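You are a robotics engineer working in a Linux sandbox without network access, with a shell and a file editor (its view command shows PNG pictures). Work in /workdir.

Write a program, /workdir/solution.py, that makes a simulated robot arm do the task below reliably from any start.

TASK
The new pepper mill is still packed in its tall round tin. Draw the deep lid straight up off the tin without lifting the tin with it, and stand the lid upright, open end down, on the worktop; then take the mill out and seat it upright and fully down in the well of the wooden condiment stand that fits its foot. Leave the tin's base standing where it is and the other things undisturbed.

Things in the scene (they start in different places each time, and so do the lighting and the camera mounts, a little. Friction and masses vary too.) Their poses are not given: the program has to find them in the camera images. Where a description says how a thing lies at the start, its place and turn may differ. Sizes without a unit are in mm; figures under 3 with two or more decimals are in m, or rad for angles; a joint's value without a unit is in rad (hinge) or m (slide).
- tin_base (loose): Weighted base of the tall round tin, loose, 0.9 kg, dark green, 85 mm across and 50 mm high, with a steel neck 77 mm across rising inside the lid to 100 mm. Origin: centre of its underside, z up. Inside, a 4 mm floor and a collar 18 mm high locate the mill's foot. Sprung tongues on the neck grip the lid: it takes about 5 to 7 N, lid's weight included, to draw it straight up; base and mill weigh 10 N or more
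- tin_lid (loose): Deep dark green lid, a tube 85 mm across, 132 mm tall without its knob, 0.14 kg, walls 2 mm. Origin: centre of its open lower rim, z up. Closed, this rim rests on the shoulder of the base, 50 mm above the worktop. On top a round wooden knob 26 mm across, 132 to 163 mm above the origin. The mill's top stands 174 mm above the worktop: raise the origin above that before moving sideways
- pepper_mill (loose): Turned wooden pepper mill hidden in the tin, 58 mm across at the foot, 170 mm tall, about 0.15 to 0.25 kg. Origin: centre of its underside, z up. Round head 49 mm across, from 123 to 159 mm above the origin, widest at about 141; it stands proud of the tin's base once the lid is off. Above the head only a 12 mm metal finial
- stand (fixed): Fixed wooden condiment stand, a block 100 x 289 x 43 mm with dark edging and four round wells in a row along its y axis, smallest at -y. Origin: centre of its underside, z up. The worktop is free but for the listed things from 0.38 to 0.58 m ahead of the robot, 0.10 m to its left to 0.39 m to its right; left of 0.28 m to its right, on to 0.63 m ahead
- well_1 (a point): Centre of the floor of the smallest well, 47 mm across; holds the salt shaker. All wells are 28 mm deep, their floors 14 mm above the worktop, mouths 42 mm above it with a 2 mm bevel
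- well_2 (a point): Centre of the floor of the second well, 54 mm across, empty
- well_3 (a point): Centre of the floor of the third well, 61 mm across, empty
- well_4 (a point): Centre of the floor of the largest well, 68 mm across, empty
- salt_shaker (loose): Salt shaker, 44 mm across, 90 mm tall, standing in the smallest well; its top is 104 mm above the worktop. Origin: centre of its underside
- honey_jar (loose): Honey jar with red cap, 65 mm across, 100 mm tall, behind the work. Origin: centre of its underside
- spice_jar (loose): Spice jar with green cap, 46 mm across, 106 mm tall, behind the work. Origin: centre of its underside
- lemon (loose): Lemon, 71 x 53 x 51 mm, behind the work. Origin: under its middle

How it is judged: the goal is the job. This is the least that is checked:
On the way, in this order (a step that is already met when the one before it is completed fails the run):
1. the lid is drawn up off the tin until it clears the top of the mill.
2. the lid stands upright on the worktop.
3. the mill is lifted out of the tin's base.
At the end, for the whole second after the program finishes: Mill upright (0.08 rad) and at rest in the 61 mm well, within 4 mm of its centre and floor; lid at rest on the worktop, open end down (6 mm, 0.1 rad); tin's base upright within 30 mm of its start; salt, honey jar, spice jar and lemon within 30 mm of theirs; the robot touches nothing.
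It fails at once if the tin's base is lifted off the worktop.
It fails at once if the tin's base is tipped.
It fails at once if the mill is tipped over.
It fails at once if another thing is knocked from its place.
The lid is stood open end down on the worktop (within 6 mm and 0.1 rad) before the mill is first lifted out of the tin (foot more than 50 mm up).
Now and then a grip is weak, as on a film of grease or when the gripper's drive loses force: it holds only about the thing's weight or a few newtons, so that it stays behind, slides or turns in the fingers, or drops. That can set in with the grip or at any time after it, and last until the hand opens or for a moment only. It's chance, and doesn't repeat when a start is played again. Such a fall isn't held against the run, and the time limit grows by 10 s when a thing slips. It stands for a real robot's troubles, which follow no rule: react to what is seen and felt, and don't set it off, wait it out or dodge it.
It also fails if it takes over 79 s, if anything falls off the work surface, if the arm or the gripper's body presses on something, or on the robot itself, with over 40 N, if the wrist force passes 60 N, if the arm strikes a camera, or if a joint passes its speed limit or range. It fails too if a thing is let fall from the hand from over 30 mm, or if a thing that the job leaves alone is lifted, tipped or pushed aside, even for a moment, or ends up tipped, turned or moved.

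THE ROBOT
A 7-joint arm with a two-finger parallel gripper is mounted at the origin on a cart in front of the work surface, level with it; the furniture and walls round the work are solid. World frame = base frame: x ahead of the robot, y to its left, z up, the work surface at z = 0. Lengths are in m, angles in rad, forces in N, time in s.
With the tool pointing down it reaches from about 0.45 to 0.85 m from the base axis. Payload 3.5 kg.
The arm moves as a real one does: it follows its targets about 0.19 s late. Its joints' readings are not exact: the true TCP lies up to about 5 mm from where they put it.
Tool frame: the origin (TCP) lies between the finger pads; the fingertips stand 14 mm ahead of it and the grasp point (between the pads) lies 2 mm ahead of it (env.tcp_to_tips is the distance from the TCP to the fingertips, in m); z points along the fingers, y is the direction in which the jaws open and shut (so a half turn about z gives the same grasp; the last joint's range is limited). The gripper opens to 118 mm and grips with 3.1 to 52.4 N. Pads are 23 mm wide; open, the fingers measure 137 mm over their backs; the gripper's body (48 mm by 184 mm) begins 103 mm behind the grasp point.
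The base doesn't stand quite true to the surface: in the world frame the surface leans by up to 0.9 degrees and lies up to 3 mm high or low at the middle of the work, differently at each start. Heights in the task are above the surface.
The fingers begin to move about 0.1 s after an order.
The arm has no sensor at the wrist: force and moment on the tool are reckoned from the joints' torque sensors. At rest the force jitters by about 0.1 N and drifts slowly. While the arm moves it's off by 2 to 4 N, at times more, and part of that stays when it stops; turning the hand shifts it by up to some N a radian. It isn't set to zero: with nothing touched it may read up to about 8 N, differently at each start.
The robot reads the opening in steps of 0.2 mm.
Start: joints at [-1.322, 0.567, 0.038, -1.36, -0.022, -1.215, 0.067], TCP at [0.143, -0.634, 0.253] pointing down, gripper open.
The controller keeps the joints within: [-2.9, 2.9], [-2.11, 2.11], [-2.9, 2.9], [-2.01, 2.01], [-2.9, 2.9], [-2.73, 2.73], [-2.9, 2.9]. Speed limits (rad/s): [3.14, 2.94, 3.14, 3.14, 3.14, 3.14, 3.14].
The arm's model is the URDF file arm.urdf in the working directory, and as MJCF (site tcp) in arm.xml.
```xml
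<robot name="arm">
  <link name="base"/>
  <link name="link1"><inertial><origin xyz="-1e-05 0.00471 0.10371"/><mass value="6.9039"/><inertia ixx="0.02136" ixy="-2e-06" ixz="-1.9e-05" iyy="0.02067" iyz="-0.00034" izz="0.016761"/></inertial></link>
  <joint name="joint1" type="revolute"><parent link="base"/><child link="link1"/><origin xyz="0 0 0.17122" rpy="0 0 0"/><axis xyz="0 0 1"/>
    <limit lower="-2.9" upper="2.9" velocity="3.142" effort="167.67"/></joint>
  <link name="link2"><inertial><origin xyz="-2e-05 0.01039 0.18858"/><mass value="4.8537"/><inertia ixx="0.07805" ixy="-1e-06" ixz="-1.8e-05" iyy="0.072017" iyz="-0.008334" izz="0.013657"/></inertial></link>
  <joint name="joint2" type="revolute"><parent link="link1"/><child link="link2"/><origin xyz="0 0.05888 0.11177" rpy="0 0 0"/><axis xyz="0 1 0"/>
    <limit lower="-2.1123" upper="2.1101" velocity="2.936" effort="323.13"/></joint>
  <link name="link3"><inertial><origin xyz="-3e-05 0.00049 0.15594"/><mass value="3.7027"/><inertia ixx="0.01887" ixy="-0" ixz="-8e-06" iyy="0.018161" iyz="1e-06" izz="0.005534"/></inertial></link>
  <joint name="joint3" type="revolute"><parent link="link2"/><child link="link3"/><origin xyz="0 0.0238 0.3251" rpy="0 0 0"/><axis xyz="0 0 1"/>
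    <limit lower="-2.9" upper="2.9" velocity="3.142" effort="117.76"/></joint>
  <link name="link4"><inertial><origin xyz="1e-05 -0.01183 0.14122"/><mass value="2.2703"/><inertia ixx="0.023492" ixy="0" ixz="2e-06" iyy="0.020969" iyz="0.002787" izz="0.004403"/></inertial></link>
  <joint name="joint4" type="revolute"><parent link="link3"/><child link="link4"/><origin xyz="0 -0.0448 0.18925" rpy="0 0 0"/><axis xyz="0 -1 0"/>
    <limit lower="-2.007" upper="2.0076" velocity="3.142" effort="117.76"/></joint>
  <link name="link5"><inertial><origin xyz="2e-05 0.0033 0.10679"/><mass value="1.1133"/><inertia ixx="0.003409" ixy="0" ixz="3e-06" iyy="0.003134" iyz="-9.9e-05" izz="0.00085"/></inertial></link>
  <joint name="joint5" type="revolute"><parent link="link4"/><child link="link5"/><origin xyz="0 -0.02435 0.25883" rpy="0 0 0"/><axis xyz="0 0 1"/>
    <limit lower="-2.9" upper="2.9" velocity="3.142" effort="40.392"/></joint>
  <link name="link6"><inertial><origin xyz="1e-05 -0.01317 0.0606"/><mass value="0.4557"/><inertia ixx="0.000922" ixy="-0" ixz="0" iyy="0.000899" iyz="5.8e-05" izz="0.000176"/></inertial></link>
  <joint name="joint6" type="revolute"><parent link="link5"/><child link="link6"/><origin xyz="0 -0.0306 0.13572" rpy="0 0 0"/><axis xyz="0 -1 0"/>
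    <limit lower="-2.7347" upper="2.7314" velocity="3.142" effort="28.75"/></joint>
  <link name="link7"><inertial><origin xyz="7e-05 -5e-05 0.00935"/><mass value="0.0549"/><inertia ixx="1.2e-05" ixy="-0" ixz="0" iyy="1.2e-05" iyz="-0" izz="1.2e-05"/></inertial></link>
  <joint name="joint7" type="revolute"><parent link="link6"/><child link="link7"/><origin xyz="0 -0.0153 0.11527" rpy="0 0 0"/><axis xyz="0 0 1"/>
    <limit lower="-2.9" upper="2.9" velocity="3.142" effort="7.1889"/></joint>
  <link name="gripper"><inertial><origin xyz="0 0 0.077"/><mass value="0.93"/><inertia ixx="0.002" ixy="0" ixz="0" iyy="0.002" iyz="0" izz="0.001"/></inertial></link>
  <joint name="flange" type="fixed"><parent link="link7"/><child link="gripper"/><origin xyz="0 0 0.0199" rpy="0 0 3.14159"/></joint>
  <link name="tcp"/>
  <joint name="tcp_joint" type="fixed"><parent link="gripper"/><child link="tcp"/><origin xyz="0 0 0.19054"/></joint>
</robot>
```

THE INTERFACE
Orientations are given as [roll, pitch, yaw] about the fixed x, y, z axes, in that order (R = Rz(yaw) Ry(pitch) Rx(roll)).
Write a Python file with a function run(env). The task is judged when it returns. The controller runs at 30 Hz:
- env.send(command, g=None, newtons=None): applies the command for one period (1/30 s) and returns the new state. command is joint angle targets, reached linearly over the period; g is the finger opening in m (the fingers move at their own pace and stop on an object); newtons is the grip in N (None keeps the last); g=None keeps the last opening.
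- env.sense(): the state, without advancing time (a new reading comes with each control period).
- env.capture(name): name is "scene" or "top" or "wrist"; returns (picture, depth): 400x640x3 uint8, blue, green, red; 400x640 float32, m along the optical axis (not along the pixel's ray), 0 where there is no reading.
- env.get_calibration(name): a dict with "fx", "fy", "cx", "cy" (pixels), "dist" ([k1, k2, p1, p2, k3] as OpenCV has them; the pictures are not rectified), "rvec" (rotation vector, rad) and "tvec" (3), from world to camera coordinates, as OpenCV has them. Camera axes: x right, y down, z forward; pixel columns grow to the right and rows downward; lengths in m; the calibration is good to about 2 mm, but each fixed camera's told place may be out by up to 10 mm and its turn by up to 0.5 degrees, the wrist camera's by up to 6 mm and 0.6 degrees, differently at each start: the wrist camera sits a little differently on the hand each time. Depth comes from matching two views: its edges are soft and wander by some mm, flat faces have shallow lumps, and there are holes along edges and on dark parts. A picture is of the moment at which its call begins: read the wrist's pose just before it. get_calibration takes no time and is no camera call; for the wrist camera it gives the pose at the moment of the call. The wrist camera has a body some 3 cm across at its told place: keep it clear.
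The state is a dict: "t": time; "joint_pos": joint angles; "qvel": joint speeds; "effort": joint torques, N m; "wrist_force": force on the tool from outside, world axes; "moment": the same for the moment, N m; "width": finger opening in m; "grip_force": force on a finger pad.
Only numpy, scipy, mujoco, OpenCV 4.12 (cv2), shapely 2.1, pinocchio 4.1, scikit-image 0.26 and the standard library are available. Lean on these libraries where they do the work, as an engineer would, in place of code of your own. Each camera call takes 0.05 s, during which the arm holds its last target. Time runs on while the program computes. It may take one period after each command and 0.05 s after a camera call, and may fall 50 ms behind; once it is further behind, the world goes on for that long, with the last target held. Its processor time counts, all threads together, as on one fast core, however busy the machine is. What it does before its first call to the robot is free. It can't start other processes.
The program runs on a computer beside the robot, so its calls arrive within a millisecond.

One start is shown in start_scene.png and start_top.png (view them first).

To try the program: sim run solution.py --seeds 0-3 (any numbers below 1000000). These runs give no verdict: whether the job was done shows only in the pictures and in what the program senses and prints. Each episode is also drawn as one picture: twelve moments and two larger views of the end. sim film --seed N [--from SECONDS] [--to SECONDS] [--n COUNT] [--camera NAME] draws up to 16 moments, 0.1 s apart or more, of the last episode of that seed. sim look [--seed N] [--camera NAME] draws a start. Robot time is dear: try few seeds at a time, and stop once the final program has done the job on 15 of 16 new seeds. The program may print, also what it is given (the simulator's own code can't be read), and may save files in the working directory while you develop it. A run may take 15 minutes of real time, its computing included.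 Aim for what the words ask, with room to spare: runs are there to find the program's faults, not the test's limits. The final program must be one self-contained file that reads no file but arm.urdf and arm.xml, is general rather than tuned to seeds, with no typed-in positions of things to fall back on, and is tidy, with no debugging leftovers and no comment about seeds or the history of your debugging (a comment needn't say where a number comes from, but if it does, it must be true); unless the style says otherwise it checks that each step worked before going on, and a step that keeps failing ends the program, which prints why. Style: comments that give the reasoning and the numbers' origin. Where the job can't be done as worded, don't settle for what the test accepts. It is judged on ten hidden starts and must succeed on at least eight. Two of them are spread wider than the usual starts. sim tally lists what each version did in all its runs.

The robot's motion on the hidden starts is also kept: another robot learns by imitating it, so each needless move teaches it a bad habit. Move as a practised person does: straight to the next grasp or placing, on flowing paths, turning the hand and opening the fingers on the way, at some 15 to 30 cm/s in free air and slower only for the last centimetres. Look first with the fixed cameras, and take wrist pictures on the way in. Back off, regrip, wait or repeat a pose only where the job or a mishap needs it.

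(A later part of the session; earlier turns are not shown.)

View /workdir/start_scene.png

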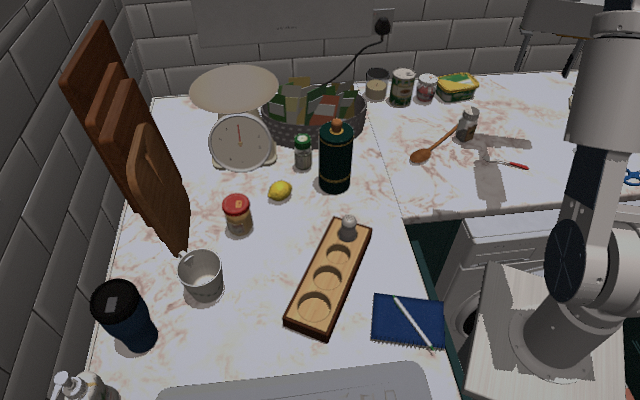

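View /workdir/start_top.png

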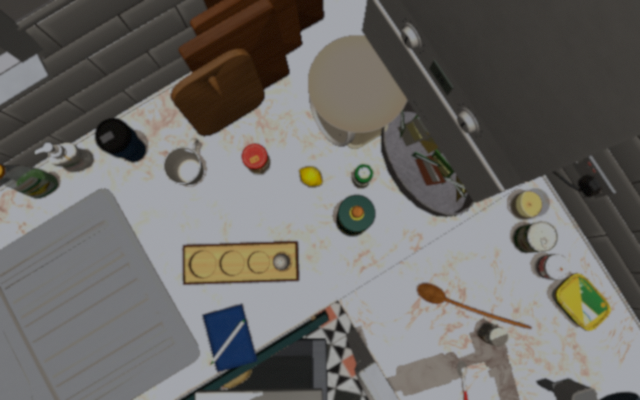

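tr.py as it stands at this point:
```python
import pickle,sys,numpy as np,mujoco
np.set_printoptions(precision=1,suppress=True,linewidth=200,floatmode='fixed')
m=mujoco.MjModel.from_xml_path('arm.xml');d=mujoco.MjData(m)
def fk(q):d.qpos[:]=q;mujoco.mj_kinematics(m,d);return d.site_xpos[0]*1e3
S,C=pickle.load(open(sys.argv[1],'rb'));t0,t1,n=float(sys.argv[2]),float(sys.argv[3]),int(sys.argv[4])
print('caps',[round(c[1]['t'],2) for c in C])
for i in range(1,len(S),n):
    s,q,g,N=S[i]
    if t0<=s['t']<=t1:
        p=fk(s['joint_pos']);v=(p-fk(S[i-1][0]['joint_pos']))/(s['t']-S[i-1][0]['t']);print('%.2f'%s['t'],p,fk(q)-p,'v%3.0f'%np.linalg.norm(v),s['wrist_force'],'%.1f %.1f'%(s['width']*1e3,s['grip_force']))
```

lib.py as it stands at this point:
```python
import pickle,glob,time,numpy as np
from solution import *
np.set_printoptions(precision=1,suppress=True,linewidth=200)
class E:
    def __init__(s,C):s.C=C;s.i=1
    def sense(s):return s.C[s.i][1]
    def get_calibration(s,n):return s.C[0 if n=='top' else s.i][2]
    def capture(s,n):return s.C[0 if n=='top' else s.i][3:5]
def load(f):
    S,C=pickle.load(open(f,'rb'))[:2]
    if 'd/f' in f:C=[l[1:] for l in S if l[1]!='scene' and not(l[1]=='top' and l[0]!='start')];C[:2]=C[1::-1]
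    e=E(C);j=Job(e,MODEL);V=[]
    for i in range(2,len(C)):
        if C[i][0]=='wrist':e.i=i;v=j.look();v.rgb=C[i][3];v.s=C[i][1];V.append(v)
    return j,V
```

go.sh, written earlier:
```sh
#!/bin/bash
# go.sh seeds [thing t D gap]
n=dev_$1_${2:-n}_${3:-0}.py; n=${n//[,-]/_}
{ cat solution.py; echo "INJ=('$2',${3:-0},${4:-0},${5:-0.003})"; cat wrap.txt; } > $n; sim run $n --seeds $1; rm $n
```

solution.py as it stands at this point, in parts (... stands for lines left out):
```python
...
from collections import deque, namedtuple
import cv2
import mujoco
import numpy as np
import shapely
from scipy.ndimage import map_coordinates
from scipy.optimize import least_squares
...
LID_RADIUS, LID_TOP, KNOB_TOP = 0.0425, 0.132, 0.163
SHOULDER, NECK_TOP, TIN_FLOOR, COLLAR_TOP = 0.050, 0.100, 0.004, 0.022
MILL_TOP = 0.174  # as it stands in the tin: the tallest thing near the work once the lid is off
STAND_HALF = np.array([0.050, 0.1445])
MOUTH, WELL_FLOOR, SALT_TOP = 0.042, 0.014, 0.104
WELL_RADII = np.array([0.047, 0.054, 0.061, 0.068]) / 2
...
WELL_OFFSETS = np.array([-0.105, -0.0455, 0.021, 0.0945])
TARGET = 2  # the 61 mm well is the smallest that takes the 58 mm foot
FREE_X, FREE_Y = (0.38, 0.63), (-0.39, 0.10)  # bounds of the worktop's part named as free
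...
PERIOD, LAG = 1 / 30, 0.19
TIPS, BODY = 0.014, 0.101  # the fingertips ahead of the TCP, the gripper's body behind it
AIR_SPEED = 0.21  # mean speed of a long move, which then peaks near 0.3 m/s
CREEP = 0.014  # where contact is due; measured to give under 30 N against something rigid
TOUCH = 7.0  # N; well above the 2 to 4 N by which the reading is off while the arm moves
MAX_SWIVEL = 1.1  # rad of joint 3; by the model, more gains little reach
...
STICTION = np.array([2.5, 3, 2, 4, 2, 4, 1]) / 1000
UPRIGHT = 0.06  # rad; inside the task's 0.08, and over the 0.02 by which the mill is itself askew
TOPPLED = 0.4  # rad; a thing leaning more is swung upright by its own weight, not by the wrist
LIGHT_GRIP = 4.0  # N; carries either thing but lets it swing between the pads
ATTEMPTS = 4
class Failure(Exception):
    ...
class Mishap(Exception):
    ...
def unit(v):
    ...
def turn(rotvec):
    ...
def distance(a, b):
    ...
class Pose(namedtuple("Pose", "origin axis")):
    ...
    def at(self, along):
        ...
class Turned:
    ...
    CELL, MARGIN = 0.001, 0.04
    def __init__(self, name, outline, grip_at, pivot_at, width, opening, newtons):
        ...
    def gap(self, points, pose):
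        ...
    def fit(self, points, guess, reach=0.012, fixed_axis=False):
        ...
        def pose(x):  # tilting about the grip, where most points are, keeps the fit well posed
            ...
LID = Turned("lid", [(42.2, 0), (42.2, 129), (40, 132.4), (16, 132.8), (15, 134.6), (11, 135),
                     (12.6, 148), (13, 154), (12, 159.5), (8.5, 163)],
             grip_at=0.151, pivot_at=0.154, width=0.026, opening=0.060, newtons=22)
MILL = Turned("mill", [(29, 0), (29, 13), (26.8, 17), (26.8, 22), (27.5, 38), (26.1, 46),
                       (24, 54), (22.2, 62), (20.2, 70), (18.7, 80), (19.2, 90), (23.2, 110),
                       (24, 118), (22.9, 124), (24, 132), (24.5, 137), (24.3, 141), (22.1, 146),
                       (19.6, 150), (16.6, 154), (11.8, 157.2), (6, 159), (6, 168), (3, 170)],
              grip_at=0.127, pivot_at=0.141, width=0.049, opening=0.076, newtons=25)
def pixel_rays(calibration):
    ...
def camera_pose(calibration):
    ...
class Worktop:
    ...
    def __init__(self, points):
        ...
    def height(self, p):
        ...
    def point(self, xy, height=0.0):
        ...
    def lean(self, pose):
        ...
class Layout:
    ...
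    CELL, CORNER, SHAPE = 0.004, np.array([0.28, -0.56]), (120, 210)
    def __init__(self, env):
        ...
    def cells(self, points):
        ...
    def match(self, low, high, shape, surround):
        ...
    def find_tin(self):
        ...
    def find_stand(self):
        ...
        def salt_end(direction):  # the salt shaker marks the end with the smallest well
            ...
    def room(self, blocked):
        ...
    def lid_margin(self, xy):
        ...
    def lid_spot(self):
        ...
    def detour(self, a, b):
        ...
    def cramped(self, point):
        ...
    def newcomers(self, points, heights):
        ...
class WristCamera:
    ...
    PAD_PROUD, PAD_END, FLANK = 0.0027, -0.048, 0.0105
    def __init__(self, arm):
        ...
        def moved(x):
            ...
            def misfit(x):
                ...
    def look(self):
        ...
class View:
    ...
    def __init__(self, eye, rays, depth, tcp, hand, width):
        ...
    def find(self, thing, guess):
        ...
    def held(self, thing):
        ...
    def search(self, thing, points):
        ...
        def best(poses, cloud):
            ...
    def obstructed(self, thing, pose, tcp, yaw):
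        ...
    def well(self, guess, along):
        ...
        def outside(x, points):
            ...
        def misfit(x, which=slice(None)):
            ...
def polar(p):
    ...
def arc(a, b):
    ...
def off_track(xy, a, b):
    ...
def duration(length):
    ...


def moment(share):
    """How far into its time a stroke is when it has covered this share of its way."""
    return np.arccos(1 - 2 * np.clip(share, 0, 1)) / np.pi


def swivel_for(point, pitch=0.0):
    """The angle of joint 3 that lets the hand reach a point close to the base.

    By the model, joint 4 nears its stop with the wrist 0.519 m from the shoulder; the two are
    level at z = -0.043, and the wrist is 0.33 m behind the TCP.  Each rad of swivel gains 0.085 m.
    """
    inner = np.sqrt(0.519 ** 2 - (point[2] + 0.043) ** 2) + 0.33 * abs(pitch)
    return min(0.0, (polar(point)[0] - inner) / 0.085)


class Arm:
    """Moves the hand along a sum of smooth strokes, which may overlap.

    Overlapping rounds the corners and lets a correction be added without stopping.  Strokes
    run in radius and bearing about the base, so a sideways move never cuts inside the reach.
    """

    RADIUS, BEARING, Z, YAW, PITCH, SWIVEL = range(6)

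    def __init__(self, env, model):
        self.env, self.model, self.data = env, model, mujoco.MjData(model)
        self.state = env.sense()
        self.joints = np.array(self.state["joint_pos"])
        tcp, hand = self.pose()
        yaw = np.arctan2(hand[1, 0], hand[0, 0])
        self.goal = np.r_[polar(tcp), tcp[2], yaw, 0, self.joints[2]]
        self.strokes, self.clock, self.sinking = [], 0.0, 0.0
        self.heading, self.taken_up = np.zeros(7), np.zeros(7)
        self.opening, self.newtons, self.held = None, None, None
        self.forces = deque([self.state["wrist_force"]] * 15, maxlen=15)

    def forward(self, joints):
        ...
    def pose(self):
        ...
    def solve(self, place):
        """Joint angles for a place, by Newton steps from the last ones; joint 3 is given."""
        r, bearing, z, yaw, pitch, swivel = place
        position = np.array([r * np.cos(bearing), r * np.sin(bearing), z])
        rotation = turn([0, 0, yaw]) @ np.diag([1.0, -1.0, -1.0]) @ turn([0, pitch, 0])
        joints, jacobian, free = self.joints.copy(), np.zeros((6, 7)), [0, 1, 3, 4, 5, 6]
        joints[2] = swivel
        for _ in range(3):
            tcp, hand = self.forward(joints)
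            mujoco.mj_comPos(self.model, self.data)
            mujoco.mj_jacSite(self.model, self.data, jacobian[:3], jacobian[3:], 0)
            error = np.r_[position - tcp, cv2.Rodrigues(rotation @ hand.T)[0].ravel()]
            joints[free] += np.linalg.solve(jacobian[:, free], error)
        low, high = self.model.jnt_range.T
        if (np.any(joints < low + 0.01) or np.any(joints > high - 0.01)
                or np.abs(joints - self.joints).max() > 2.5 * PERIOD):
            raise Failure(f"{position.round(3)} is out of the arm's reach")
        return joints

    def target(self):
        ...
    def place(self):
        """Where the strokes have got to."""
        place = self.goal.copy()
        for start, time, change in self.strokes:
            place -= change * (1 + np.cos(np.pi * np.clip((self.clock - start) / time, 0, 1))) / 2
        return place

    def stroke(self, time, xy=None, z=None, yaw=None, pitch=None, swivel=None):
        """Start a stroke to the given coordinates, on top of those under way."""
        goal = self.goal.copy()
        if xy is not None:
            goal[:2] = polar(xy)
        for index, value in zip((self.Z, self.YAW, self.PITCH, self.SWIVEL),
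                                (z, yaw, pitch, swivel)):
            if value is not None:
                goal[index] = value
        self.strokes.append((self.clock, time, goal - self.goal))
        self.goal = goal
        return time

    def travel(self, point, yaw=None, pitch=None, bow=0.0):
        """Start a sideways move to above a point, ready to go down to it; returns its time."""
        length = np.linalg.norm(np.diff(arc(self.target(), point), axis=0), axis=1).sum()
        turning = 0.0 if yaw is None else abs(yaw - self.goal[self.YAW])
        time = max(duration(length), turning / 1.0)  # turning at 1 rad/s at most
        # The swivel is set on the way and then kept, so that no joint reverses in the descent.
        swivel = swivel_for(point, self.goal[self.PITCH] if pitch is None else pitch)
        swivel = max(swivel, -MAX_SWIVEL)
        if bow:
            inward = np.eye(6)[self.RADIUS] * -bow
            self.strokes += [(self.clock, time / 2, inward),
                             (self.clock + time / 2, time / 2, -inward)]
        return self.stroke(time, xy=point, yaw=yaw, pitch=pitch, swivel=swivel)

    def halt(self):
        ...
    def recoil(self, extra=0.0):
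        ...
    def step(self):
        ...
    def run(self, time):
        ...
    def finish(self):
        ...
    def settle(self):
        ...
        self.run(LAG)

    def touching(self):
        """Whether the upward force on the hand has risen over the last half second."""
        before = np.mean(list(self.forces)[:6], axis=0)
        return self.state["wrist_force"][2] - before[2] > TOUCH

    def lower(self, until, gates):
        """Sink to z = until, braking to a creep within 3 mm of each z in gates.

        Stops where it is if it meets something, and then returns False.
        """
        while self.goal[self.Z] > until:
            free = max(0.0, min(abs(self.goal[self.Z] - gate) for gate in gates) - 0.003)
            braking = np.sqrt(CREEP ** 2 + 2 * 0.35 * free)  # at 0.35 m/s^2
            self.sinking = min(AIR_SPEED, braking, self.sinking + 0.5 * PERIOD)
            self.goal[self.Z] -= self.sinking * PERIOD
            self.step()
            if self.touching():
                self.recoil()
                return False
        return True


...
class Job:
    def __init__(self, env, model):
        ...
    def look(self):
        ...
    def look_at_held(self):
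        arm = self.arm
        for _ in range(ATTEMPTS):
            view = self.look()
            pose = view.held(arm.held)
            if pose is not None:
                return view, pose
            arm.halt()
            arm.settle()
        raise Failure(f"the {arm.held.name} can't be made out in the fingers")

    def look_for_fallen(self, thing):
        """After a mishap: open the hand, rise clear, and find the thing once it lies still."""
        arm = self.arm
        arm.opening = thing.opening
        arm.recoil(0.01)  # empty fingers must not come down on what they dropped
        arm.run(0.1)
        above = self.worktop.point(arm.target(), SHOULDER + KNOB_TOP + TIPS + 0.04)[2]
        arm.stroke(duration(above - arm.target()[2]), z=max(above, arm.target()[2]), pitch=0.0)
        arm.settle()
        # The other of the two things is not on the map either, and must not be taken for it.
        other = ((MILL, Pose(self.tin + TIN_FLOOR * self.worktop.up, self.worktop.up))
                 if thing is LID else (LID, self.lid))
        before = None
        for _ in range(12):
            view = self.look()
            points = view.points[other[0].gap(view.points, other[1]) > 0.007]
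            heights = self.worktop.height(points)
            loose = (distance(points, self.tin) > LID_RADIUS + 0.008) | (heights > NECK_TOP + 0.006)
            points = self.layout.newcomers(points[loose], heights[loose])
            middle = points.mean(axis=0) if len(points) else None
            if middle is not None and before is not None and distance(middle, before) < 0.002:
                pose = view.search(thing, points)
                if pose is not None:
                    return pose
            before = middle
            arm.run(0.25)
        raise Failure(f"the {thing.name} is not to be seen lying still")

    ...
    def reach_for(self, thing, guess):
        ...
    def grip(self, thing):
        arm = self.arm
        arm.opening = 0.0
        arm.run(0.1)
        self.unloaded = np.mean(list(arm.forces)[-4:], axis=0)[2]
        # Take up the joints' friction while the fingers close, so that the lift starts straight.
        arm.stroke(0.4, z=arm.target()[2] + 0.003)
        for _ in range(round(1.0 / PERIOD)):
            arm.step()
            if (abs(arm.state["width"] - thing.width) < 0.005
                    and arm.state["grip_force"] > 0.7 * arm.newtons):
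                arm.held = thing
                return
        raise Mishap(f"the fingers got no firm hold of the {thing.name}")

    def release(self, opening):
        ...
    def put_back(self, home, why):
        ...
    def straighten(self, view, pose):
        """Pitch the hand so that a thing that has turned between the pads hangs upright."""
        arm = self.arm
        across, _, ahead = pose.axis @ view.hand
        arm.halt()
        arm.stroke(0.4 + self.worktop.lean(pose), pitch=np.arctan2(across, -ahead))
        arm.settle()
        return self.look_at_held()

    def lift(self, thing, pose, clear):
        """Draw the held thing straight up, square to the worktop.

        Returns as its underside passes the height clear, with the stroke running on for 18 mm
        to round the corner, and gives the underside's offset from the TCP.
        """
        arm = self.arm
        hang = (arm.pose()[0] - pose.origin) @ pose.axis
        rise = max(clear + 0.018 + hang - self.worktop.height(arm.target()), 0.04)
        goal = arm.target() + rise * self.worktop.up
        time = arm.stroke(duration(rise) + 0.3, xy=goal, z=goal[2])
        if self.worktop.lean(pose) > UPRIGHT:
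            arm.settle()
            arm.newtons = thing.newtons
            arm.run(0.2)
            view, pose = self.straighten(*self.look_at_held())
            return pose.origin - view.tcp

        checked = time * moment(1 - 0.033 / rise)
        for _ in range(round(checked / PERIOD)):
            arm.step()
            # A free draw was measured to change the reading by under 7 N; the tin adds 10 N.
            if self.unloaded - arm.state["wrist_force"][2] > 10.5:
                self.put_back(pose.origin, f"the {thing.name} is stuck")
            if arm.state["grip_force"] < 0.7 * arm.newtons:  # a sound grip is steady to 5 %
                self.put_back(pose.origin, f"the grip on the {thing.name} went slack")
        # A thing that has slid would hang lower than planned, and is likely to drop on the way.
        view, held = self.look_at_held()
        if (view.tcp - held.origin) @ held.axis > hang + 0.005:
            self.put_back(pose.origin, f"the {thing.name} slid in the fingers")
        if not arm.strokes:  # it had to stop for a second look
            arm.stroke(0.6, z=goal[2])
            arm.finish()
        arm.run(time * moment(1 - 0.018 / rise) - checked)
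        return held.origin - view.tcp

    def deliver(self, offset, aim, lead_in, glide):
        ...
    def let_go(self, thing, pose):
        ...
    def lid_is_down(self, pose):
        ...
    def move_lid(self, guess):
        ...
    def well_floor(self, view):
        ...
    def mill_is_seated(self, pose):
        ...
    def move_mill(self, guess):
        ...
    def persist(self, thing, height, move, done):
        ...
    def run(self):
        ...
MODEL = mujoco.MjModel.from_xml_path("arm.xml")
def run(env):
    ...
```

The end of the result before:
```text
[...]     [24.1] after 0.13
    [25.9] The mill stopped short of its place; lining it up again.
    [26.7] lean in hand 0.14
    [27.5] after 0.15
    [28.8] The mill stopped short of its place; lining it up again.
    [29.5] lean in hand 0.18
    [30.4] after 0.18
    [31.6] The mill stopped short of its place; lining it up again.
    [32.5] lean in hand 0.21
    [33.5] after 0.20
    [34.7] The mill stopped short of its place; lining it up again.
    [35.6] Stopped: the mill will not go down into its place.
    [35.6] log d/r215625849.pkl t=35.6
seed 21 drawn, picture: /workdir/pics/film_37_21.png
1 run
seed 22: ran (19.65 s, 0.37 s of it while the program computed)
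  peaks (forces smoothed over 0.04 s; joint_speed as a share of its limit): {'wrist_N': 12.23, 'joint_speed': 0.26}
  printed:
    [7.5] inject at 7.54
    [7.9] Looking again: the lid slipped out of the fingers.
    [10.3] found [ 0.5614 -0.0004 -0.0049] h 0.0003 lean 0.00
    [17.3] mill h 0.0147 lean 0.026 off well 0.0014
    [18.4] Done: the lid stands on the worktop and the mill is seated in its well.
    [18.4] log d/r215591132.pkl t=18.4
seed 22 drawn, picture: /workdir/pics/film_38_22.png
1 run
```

```bash
cd /workdir; python tr.py d/r215584676.pkl 13.3 14 1; sim film --seed 20 --from 13.4 --to 13.95 --n 6 --camera wrist; cat > t14.py <<'E'
from lib import *
j,V=load('d/r215625849.pkl');I=[]
for v in V:
    if v.s['t']>20 and v.s['t']<27:
        p=v.held(MILL);print('%.1f %.1f'%(v.s['t'],v.s['width']*1e3),p.axis@v.hand*57.3,(p.at(.141)-v.tcp)@v.hand*1e3);I.append(v.rgb)
cv2.imwrite('a.png',np.hstack(I[:3]))
E
python t14.py; ls -t pics | head -1
```

View /workdir/a.png

View /workdir/pics/film_36_20.png

```text
caps [0.0, 0.17, 3.65, 5.8, 7.52, 8.4, 8.72, 9.87, 12.02, 13.63]
13.30 [ 518.4 -262.6  255.6] [-12.9 -37.5  -4.2] v238 [ 1.4 -1.3 -1.9] 46.6 22.3
13.33 [ 515.8 -269.9  255.6] [-14.3 -35.2  -6.8] v233 [ 1.0 -1.6 -0.7] 46.6 22.3
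13.37 [ 513.1 -276.9  255.3] [-16.1 -32.4 -10.2] v225 [ 1.4 -2.1 -1.1] 46.6 22.3
13.40 [ 510.2 -283.6  254.7] [-15.2 -30.7 -12.0] v219 [ 0.9 -1.7 -1.1] 46.6 22.3
13.43 [ 506.9 -289.7  253.7] [-13.9 -29.1 -14.0] v211 [ 1.0 -1.6 -0.3] 46.6 22.3
13.47 [ 503.4 -295.4  252.3] [-12.3 -27.4 -16.3] v203 [ 1.0 -1.1 -0.9] 46.6 22.3
13.50 [ 500.5 -301.0  250.8] [-11.1 -25.4 -19.0] v193 [ 0.1 -0.9 -0.4] 46.6 22.3
13.53 [ 498.6 -306.6  249.1] [-10.5 -22.8 -22.1] v187 [-0.7 -1.8 -0.5] 47.3 12.5
13.57 [ 497.4 -312.2  247.0] [-10.5 -19.8 -25.4] v181 [-1.0 -1.2 -0.8] 47.3 12.5
13.60 [ 496.5 -317.3  244.4] [-10.6 -16.7 -28.8] v177 [-0.1 -2.6  0.8] 47.3 12.5
13.63 [ 495.2 -321.8  240.7] [-10.0 -13.7 -30.8] v177 [ 1.7 -1.9  2.6] 47.3 12.5
13.72 [ 490.6 -329.3  228.2] [ -5.8  -7.1 -23.5] v183 [ 2.3 -3.2  0.7] 47.3 12.5
13.75 [ 488.9 -331.2  223.4] [ -4.3  -5.5 -23.3] v166 [-8.2 -7.5  3.3] 50.0 0.4
13.78 [ 487.7 -332.7  218.9] [ -2.5  -2.9 -23.2] v145 [ 0.8 -2.2  0.6] 50.2 0.0
13.82 [ 486.9 -334.0  214.6] [ -0.9  -0.2 -22.8] v136 [ 0.5 -2.6  1.8] 50.2 0.0
13.85 [ 486.5 -334.7  210.4] [ -0.6   0.6 -22.2] v128 [-0.4 -1.2  1.6] 47.7 0.0
13.88 [ 486.3 -335.0  206.3] [ -0.4   1.0 -21.2] v124 [ 1.0 -3.1  0.5] 42.4 0.0
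13.92 [ 486.3 -334.0  203.0] [ 1.1 -1.2 -4.8] v102 [ 1.1 20.0 65.3] 36.0 32.3
picture: /workdir/pics/part_3_20.png
21.3 46.4 [ -3.5   6.3 -56.8] [5.  0.9 0.7]
22.1 46.4 [ -3.6   6.2 -56.9] [5.  0.8 0.7]
23.3 46.4 [ -3.6   6.2 -56.8] [5.  0.9 0.6]
24.1 46.4 [ -3.6   6.2 -56.8] [5.  0.8 0.7]
25.9 46.4 [ -3.1   6.1 -56.9] [5.1 0.9 0.5]
26.7 46.4 [ -2.8   6.7 -56.8] [5.1 0.9 0.7]
part_3_20.png
```

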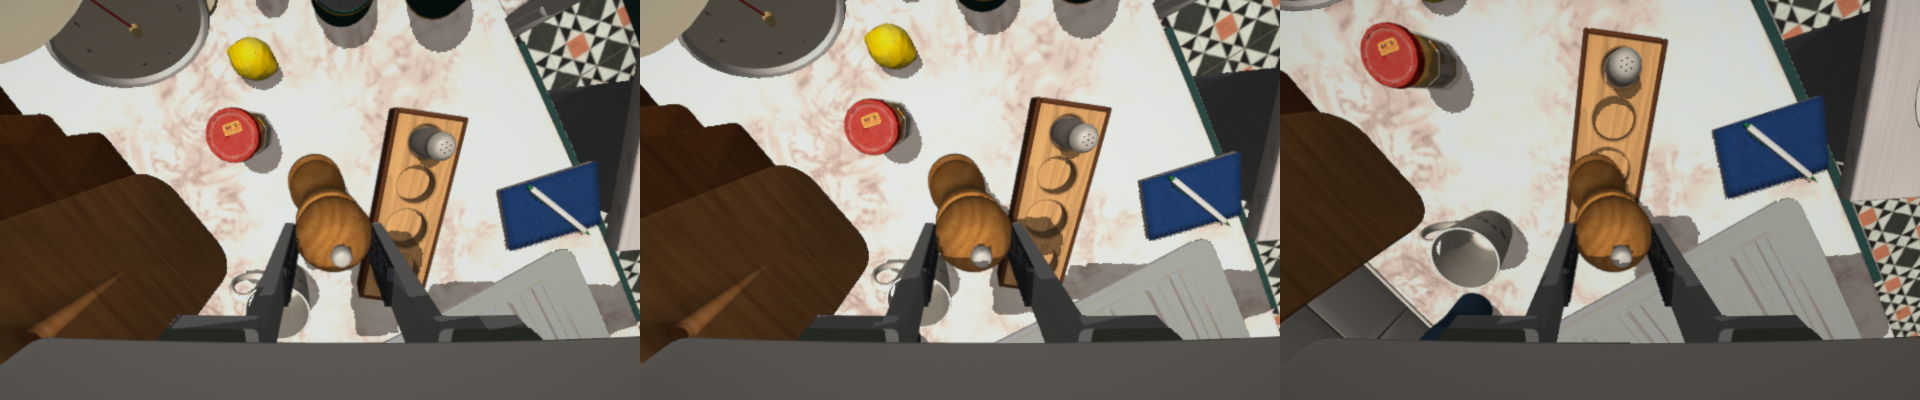

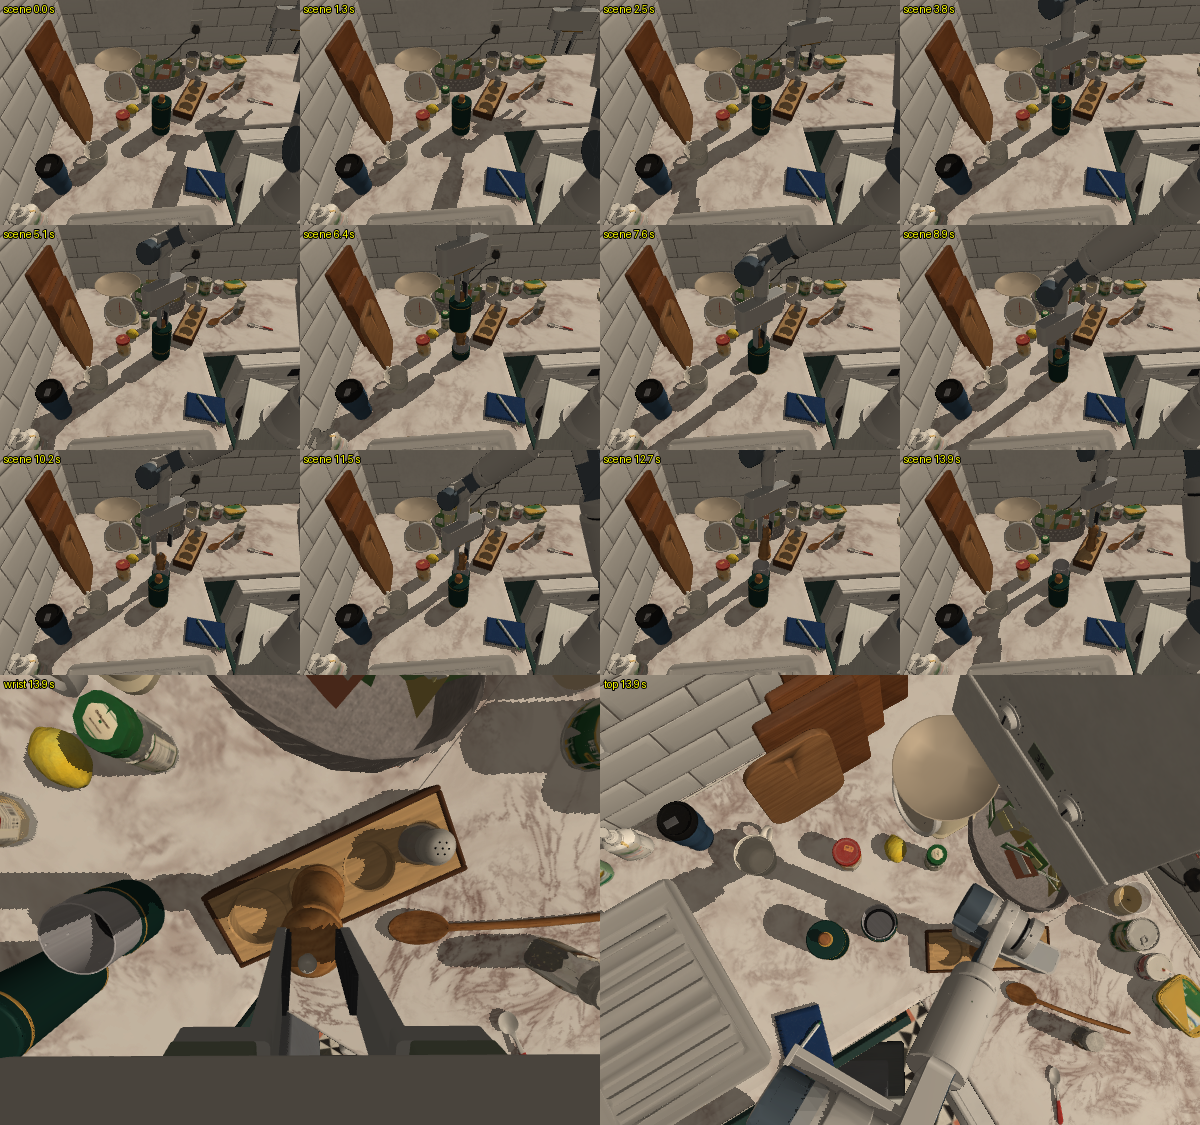

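```bash
cd /workdir; python - <<'E'
s=open('solution.py').read()
def rep(a,b):
    global s
    assert s.count(a)==1,(s.count(a),a)
    s=s.replace(a,b)
def between(a,b,new):
    global s
    i=s.index(a);j=s.index(b,i)
    s=s[:i]+new+s[j:]
rep("RADIUS, BEARING, Z, YAW, PITCH, SWIVEL = range(6)","RADIUS, BEARING, Z, YAW, SWIVEL, TILT = 0, 1, 2, 3, 4, slice(5, 7)  # TILT: about hand x, y")
rep("yaw, 0, self.joints[2]]","yaw, self.joints[2], 0, 0]")
rep("r, bearing, z, yaw, pitch, swivel = place","r, bearing, z, yaw, swivel, roll, pitch = place")
rep("turn([0, 0, yaw]) @ np.diag([1.0, -1.0, -1.0]) @ turn([0, pitch, 0])","pointing_down(yaw) @ turn([roll, pitch, 0])")
rep("def swivel_for(point, pitch=0.0):","def pointing_down(yaw):\n    return turn([0, 0, yaw]) @ np.diag([1.0, -1.0, -1.0])\n\n\ndef swivel_for(point, tilt=0.0):")
rep("0.33 * abs(pitch)","0.33 * np.linalg.norm(tilt)")
rep("yaw=None, pitch=None, swivel=None","yaw=None, tilt=None, swivel=None")
rep('''        for index, value in zip((self.Z, self.YAW, self.PITCH, self.SWIVEL),
                                (z, yaw, pitch, swivel)):''','''        for index, value in ((self.Z, z), (self.YAW, yaw), (self.TILT, tilt), (self.SWIVEL, swivel)):''')
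rep("yaw=None, pitch=None, bow","yaw=None, tilt=None, bow")
rep("self.goal[self.PITCH] if pitch is None else pitch","self.goal[self.TILT] if tilt is None else tilt")
rep("np.eye(6)","np.eye(len(self.goal))")
rep("yaw=yaw, pitch=pitch,","yaw=yaw, tilt=tilt,")
rep("pitch=0.0)\n        arm.settle()","tilt=0.0)\n        arm.settle()")
between('        """Pitch the hand','        arm.settle()','''        """Tilt the hand so that a thing that has turned between the pads hangs upright."""
        arm = self.arm
        arm.halt()
        hanging, wanted = pose.axis @ view.hand, self.worktop.up @ pointing_down(arm.goal[arm.YAW])
        tilt = unit(np.cross(hanging, wanted))[:2] * np.arccos(hanging @ wanted)
        arm.stroke(0.4 + self.worktop.lean(pose), tilt=tilt)
''')
rep('''    def lower(self, until, gates):''','''    def slack(self):
        """Whether the grip has lost force; a sound one reads within 15 % of what is asked."""
        return self.state["grip_force"] < 0.7 * self.newtons

    def lower(self, until, gates):''')
rep('''            self.sinking = min(AIR_SPEED, braking, self.sinking + 0.5 * PERIOD)
''','''            # A slack grip may let go at any time, and the hand must then stop short of the fallen
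            # thing.  So slow down, but gently, since braking is itself a load on the grip.
            limit = max(0.03, self.sinking - 0.7 * PERIOD) if self.slack() else AIR_SPEED
            self.sinking = min(limit, braking, self.sinking + 0.5 * PERIOD)
''')
rep('''            if arm.state["grip_force"] < 0.7 * arm.newtons:  # a sound grip is steady to 5 %''','''            if arm.slack():''')
rep('''            if (abs(arm.state["width"] - thing.width) < 0.005
                    and arm.state["grip_force"] > 0.7 * arm.newtons):''','''            if abs(arm.state["width"] - thing.width) < 0.005 and not arm.slack():''')
open('solution.py','w').write(s)
E
./go.sh 20 mill 2.3 0.2 >o2 & ./go.sh 21 mill 1.25 0.2 > o3 & wait; cat o2 o3; sed -n '/^class Job/,$p' solution.py
```

```text
seed 20: ran (17.16 s, 0.62 s of it while the program computed)
  peaks (forces smoothed over 0.04 s; joint_speed as a share of its limit): {'wrist_N': 6.37, 'joint_speed': 0.16}
  printed:
    [8.7] lid h 0.0002 lean 0.002 off well 0.3463
    [13.5] inject at 13.49
    [14.0] Looking again: the mill slipped out of the fingers.
    [15.2] found [ 0.4828 -0.3375  0.013 ] h 0.0148 lean 0.02
    [15.9] Done: the lid stands on the worktop and the mill is seated in its well.
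    [15.9] log d/r215707779.pkl t=15.9
seed 20 drawn, picture: /workdir/pics/film_41_20.png
1 run
seed 21: ran (25.59 s, 0.28 s of it while the program computed)
  peaks (forces smoothed over 0.04 s; joint_speed as a share of its limit): {'wrist_N': 17.72, 'joint_speed': 0.55}
  printed:
    [8.4] lid h 0.0004 lean 0.003 off well 0.3280
    [12.1] inject at 12.09
    [12.5] Looking again: the mill slipped out of the fingers.
    [13.5] found [ 0.5937 -0.1615  0.0263] h 0.0282 lean 1.60
    [19.4] lean in hand 0.05
    [20.1] after 0.02
    [23.3] mill h 0.0147 lean 0.025 off well 0.0005
    [24.3] Done: the lid stands on the worktop and the mill is seated in its well.
    [24.3] log d/r215717225.pkl t=24.3
seed 21 drawn, picture: /workdir/pics/film_40_21.png
1 run
class Job:
    def __init__(self, env, model):
        self.arm = Arm(env, model)
        self.layout = Layout(env)
        self.camera = WristCamera(self.arm)
        self.worktop = self.layout.worktop
        self.spot = self.layout.lid_spot()
        self.well = self.layout.well
        self.tin = self.worktop.point(self.layout.tin)  # the centre of its underside
        self.untouched = True  # the closed lid shows where the tin is, until it is first gripped
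        self.unloaded = 0.0  # the vertical force reading just before the last grip
        self.view = None  # the latest wrist picture
        self.lid = None  # its pose, once it stands on the worktop
        # All the things are round, so one turn of the hand serves throughout: camera outward.
        self.yaw = polar(self.layout.tin + self.well)[1]

    # ---- Looking ----

    def look(self):
        self.view = self.camera.look()
        self.worktop = self.view.worktop
        return self.view

    def look_at_held(self):
        arm = self.arm
        for _ in range(ATTEMPTS):
            view = self.look()
            pose = view.held(arm.held)
            if pose is not None:
                return view, pose
            arm.halt()
            arm.settle()
        raise Failure(f"the {arm.held.name} can't be made out in the fingers")

    def look_for_fallen(self, thing):
        """After a mishap: open the hand, rise clear, and find the thing once it lies still."""
        arm = self.arm
        arm.opening = thing.opening
        arm.recoil(0.01)  # empty fingers must not come down on what they dropped
        arm.run(0.1)
        above = self.worktop.point(arm.target(), SHOULDER + KNOB_TOP + TIPS + 0.04)[2]
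        arm.stroke(duration(above - arm.target()[2]), z=max(above, arm.target()[2]), tilt=0.0)
        arm.settle()
        # The other of the two things is not on the map either, and must not be taken for it.
        other = ((MILL, Pose(self.tin + TIN_FLOOR * self.worktop.up, self.worktop.up))
                 if thing is LID else (LID, self.lid))
        before = None
        for _ in range(12):
            view = self.look()
            points = view.points[other[0].gap(view.points, other[1]) > 0.007]
            heights = self.worktop.height(points)
            loose = (distance(points, self.tin) > LID_RADIUS + 0.008) | (heights > NECK_TOP + 0.006)
            points = self.layout.newcomers(points[loose], heights[loose])
            middle = points.mean(axis=0) if len(points) else None
            if middle is not None and before is not None and distance(middle, before) < 0.002:
                pose = view.search(thing, points)
                if pose is not None:
                    return pose
            before = middle
            arm.run(0.25)
        raise Failure(f"the {thing.name} is not to be seen lying still")

    # ---- The steps that both things share ----

    def reach_for(self, thing, guess):
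        """Bring the open fingers round a thing, measuring it on the way in."""
        arm = self.arm
        lean = self.worktop.lean(guess)
        along = thing.pivot_at if lean > TOPPLED else thing.grip_at
        yaw = self.yaw
        if lean > UPRIGHT:  # close across the lean, by the nearer of the two half turns
            yaw += (polar(guess.axis)[1] - yaw + np.pi / 2) % np.pi - np.pi / 2
        arm.opening, arm.newtons = thing.opening, LIGHT_GRIP if lean > TOPPLED else thing.newtons
        grip = guess.at(along)
        if lean > UPRIGHT and (swivel_for(grip) < -MAX_SWIVEL or self.layout.cramped(grip)
                               or self.view.obstructed(thing, guess, grip, yaw)):
            raise Failure(f"the {thing.name} has fallen where the hand can't take it")

        # Cross over with the fingertips 25 mm above the thing and above the mill.
        top = max(guess.at(thing.length)[2], self.worktop.point(guess.origin, MILL_TOP)[2])
        rise = top + TIPS + 0.025 - arm.target()[2]
        if rise > 0:
            arm.stroke(duration(rise), z=arm.target()[2] + rise)
        if rise > 0.025:
            arm.run(duration(rise) * moment(1 - 0.022 / rise))
        bow = self.layout.detour(arm.target(), guess.origin)
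        arm.run(arm.travel(grip, yaw, 0.0, bow) - 0.25)

        view = self.look()
        pose = view.find(thing, guess)
        if pose is None:
            raise Mishap(f"the {thing.name} is not where it was expected")
        grip = pose.at(along)
        arm.stroke(0.45, xy=grip)
        arm.stroke(duration(arm.target()[2] - grip[2]) + 0.25, z=grip[2])
        while arm.strokes:
            arm.step()
            if arm.touching():
                arm.recoil()
                raise Mishap(f"the hand met something on its way to the {thing.name}")
        return view, pose

    def grip(self, thing):
        arm = self.arm
        arm.opening = 0.0
        arm.run(0.1)
        self.unloaded = np.mean(list(arm.forces)[-4:], axis=0)[2]
        # Take up the joints' friction while the fingers close, so that the lift starts straight.
        arm.stroke(0.4, z=arm.target()[2] + 0.003)
        for _ in range(round(1.0 / PERIOD)):
            arm.step()
            if abs(arm.state["width"] - thing.width) < 0.005 and not arm.slack():
                arm.held = thing
                return
        raise Mishap(f"the fingers got no firm hold of the {thing.name}")

    def release(self, opening):
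        self.arm.held, self.arm.opening = None, opening
        self.arm.run(0.25)  # 0.1 s until the fingers move, and 15 mm of travel each

    def put_back(self, home, why):
        """Lower the held thing's underside to where it came from, before it falls, and let go."""
        arm, thing = self.arm, self.arm.held
        arm.halt()
        arm.run(LAG)
        view, pose = self.look_at_held()
        rest = home - (pose.origin - view.tcp)
        arm.stroke(0.3, xy=rest)
        ledge = NECK_TOP - SHOULDER if thing is LID else COLLAR_TOP - TIN_FLOOR
        if arm.lower(rest[2], [rest[2], rest[2] + ledge]):
            arm.settle()
        self.release(thing.opening)
        raise Mishap(why)

    def straighten(self, view, pose):
        """Tilt the hand so that a thing that has turned between the pads hangs upright."""
        arm = self.arm
        arm.halt()
        hanging, wanted = pose.axis @ view.hand, self.worktop.up @ pointing_down(arm.goal[arm.YAW])
        tilt = unit(np.cross(hanging, wanted))[:2] * np.arccos(hanging @ wanted)
        arm.stroke(0.4 + self.worktop.lean(pose), tilt=tilt)
        arm.settle()
        return self.look_at_held()

    def lift(self, thing, pose, clear):
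        """Draw the held thing straight up, square to the worktop.

        Returns as its underside passes the height clear, with the stroke running on for 18 mm
        to round the corner, and gives the underside's offset from the TCP.
        """
        arm = self.arm
        hang = (arm.pose()[0] - pose.origin) @ pose.axis
        rise = max(clear + 0.018 + hang - self.worktop.height(arm.target()), 0.04)
        goal = arm.target() + rise * self.worktop.up
        time = arm.stroke(duration(rise) + 0.3, xy=goal, z=goal[2])
        if self.worktop.lean(pose) > UPRIGHT:
            arm.settle()
            arm.newtons = thing.newtons
            arm.run(0.2)
            view, pose = self.straighten(*self.look_at_held())
            return pose.origin - view.tcp

        checked = time * moment(1 - 0.033 / rise)
        for _ in range(round(checked / PERIOD)):
            arm.step()
            # A free draw was measured to change the reading by under 7 N; the tin adds 10 N.
            if self.unloaded - arm.state["wrist_force"][2] > 10.5:
                self.put_back(pose.origin, f"the {thing.name} is stuck")
            if arm.slack():
                self.put_back(pose.origin, f"the grip on the {thing.name} went slack")
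        # A thing that has slid would hang lower than planned, and is likely to drop on the way.
        view, held = self.look_at_held()
        if (view.tcp - held.origin) @ held.axis > hang + 0.005:
            self.put_back(pose.origin, f"the {thing.name} slid in the fingers")
        if not arm.strokes:  # it had to stop for a second look
            arm.stroke(0.6, z=goal[2])
            arm.finish()
        arm.run(time * moment(1 - 0.018 / rise) - checked)
        return held.origin - view.tcp

    def deliver(self, offset, aim, lead_in, glide):
        """Carry the held thing over and lower it until its underside is seen to be down.

        aim(view) gives the underside's goal, lead_in is the depth of the well around that goal,
        and the descent may begin within the distance glide of it.
        """
        arm = self.arm
        goal = aim(None)
        way = distance(arm.target(), goal - offset)
        arm.run(arm.travel(goal - offset) * moment(1 - glide / max(way, glide)))
        entry = goal[2] + lead_in - offset[2]
        arm.lower(entry + 0.045, [entry])  # it can't have slid by more than 35 mm and still be held
        # If it jams twice, try either side along the camera's view, where the fit is weakest.
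        for nudge in (0.0, 0.0, 0.0015, -0.0015):
            view, pose = self.look_at_held()
            if self.worktop.lean(pose) > UPRIGHT:
                view, pose = self.straighten(view, pose)
            goal = aim(view)
            rest = goal - (pose.origin - view.tcp) + nudge * view.hand[:, 0]
            correction = distance(rest, arm.target())
            arm.stroke(0.3 + correction / 0.05, xy=rest)
            if lead_in and (correction > 0.006 or arm.target()[2] < rest[2] + lead_in + 0.02):
                arm.sinking = 0.0  # too little height is left to get in line on the way down
                arm.settle()
            # Creep from 3 mm above the mouth to 3 mm below its bevel, and again at the end.
            gates = [rest[2] + lead_in, rest[2] + lead_in - 0.002, rest[2]]
            if arm.lower(rest[2] - 0.0005, gates):
                arm.run(LAG)
            arm.sinking = 0.0
            view, pose = self.look_at_held()
            if pose.origin[2] - aim(view)[2] < 0.003:
                return pose
            print(f"The {arm.held.name} stopped short of its place; lining it up again.")
            arm.stroke(0.5, z=arm.target()[2] + 0.012)
            arm.settle()
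        raise Failure(f"the {arm.held.name} will not go down into its place")

    def let_go(self, thing, pose):
        """Open the fingers and see where the thing comes to stand."""
        self.release(MILL.opening)  # the opening that either next step needs
        pose, share = thing.fit(self.look().points, pose)
        if share < 0.6:
            raise Mishap(f"the {thing.name} did not stay where it was put")
        return pose

    # ---- The lid ----

    def lid_is_down(self, pose):
        return (self.worktop.lean(pose) < UPRIGHT and abs(self.worktop.height(pose.origin)) < 0.004
                and self.layout.lid_margin(pose.origin) > 0)

    def move_lid(self, guess):
        view, pose = self.reach_for(LID, guess)
        if self.untouched:
            self.tin, self.untouched = pose.at(-SHOULDER), False
            # The top camera is out by much the same everywhere, so the tin tells by how much.
            shift = self.tin[:2] - self.layout.tin
            self.spot, self.well = self.spot + shift, self.well + shift
            self.well_floor(view)
        self.grip(LID)
        offset = self.lift(LID, pose, MILL_TOP + 0.006)
        # It may start down once 85 mm from the tin's axis, where it is clear of mill and base.
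        glide = min(distance(self.tin, self.spot) - 2 * LID_RADIUS, 0.06)
        pose = self.deliver(offset, lambda _: self.worktop.point(self.spot), 0.0, glide)
        return self.let_go(LID, pose)

    # ---- The mill ----

    def well_floor(self, view):
        """The centre of the target well's floor, measured afresh if the view shows it."""
        found = view.well(self.well, self.layout.along) if view else None
        if found is not None:
            self.well = found
        return self.worktop.point(self.well, MOUTH) - (MOUTH - WELL_FLOOR) * self.worktop.up

    def mill_is_seated(self, pose):
        # At floor height it can only be inside a well; the distance tells which.
        floor = self.well_floor(None)
        return (self.worktop.lean(pose) < UPRIGHT and distance(pose.origin, floor) < 0.005
                and abs(pose.origin[2] - floor[2]) < 0.003)

    def move_mill(self, guess):
        view, pose = self.reach_for(MILL, guess)
        floor = self.well_floor(view)
        self.grip(MILL)
        past_lid = off_track(self.lid.origin, pose.origin, floor) < LID_RADIUS + 0.04
        offset = self.lift(MILL, pose, (KNOB_TOP if past_lid else SALT_TOP) + 0.006)
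        # The salt shaker stands 126 mm from the well, so within 55 mm the foot is past it.
        pose = self.deliver(offset, self.well_floor, MOUTH - WELL_FLOOR, 0.055)
        return self.let_go(MILL, pose)

    # ---- The whole ----

    def persist(self, thing, height, move, done):
        """Move a thing from its height in the tin until it is seen to be where it belongs."""
        pose = Pose(self.tin + height * self.worktop.up, self.worktop.up)
        for _ in range(ATTEMPTS):
            try:
                pose = move(pose)
            except Mishap as why:
                print(f"Looking again: {why}.")
                pose = self.look_for_fallen(thing)
            if done(pose):
                return pose
        raise Failure(f"the {thing.name} is not in its place after {ATTEMPTS} attempts")

    def run(self):
        arm = self.arm
        self.lid = self.persist(LID, SHOULDER, self.move_lid, self.lid_is_down)
        mill = self.persist(MILL, TIN_FLOOR, self.move_mill, self.mill_is_seated)
        clear = mill.at(MILL.length)[2] + TIPS + 0.025
        if arm.target()[2] < clear:
            arm.stroke(duration(clear - arm.target()[2]), z=clear)
        arm.settle()


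MODEL = mujoco.MjModel.from_xml_path("arm.xml")


def run(env):
    try:
        Job(env, MODEL).run()
    except Failure as why:
        print(f"Stopped: {why}.")
    else:
        print("Done: the lid stands on the worktop and the mill is seated in its well.")
```

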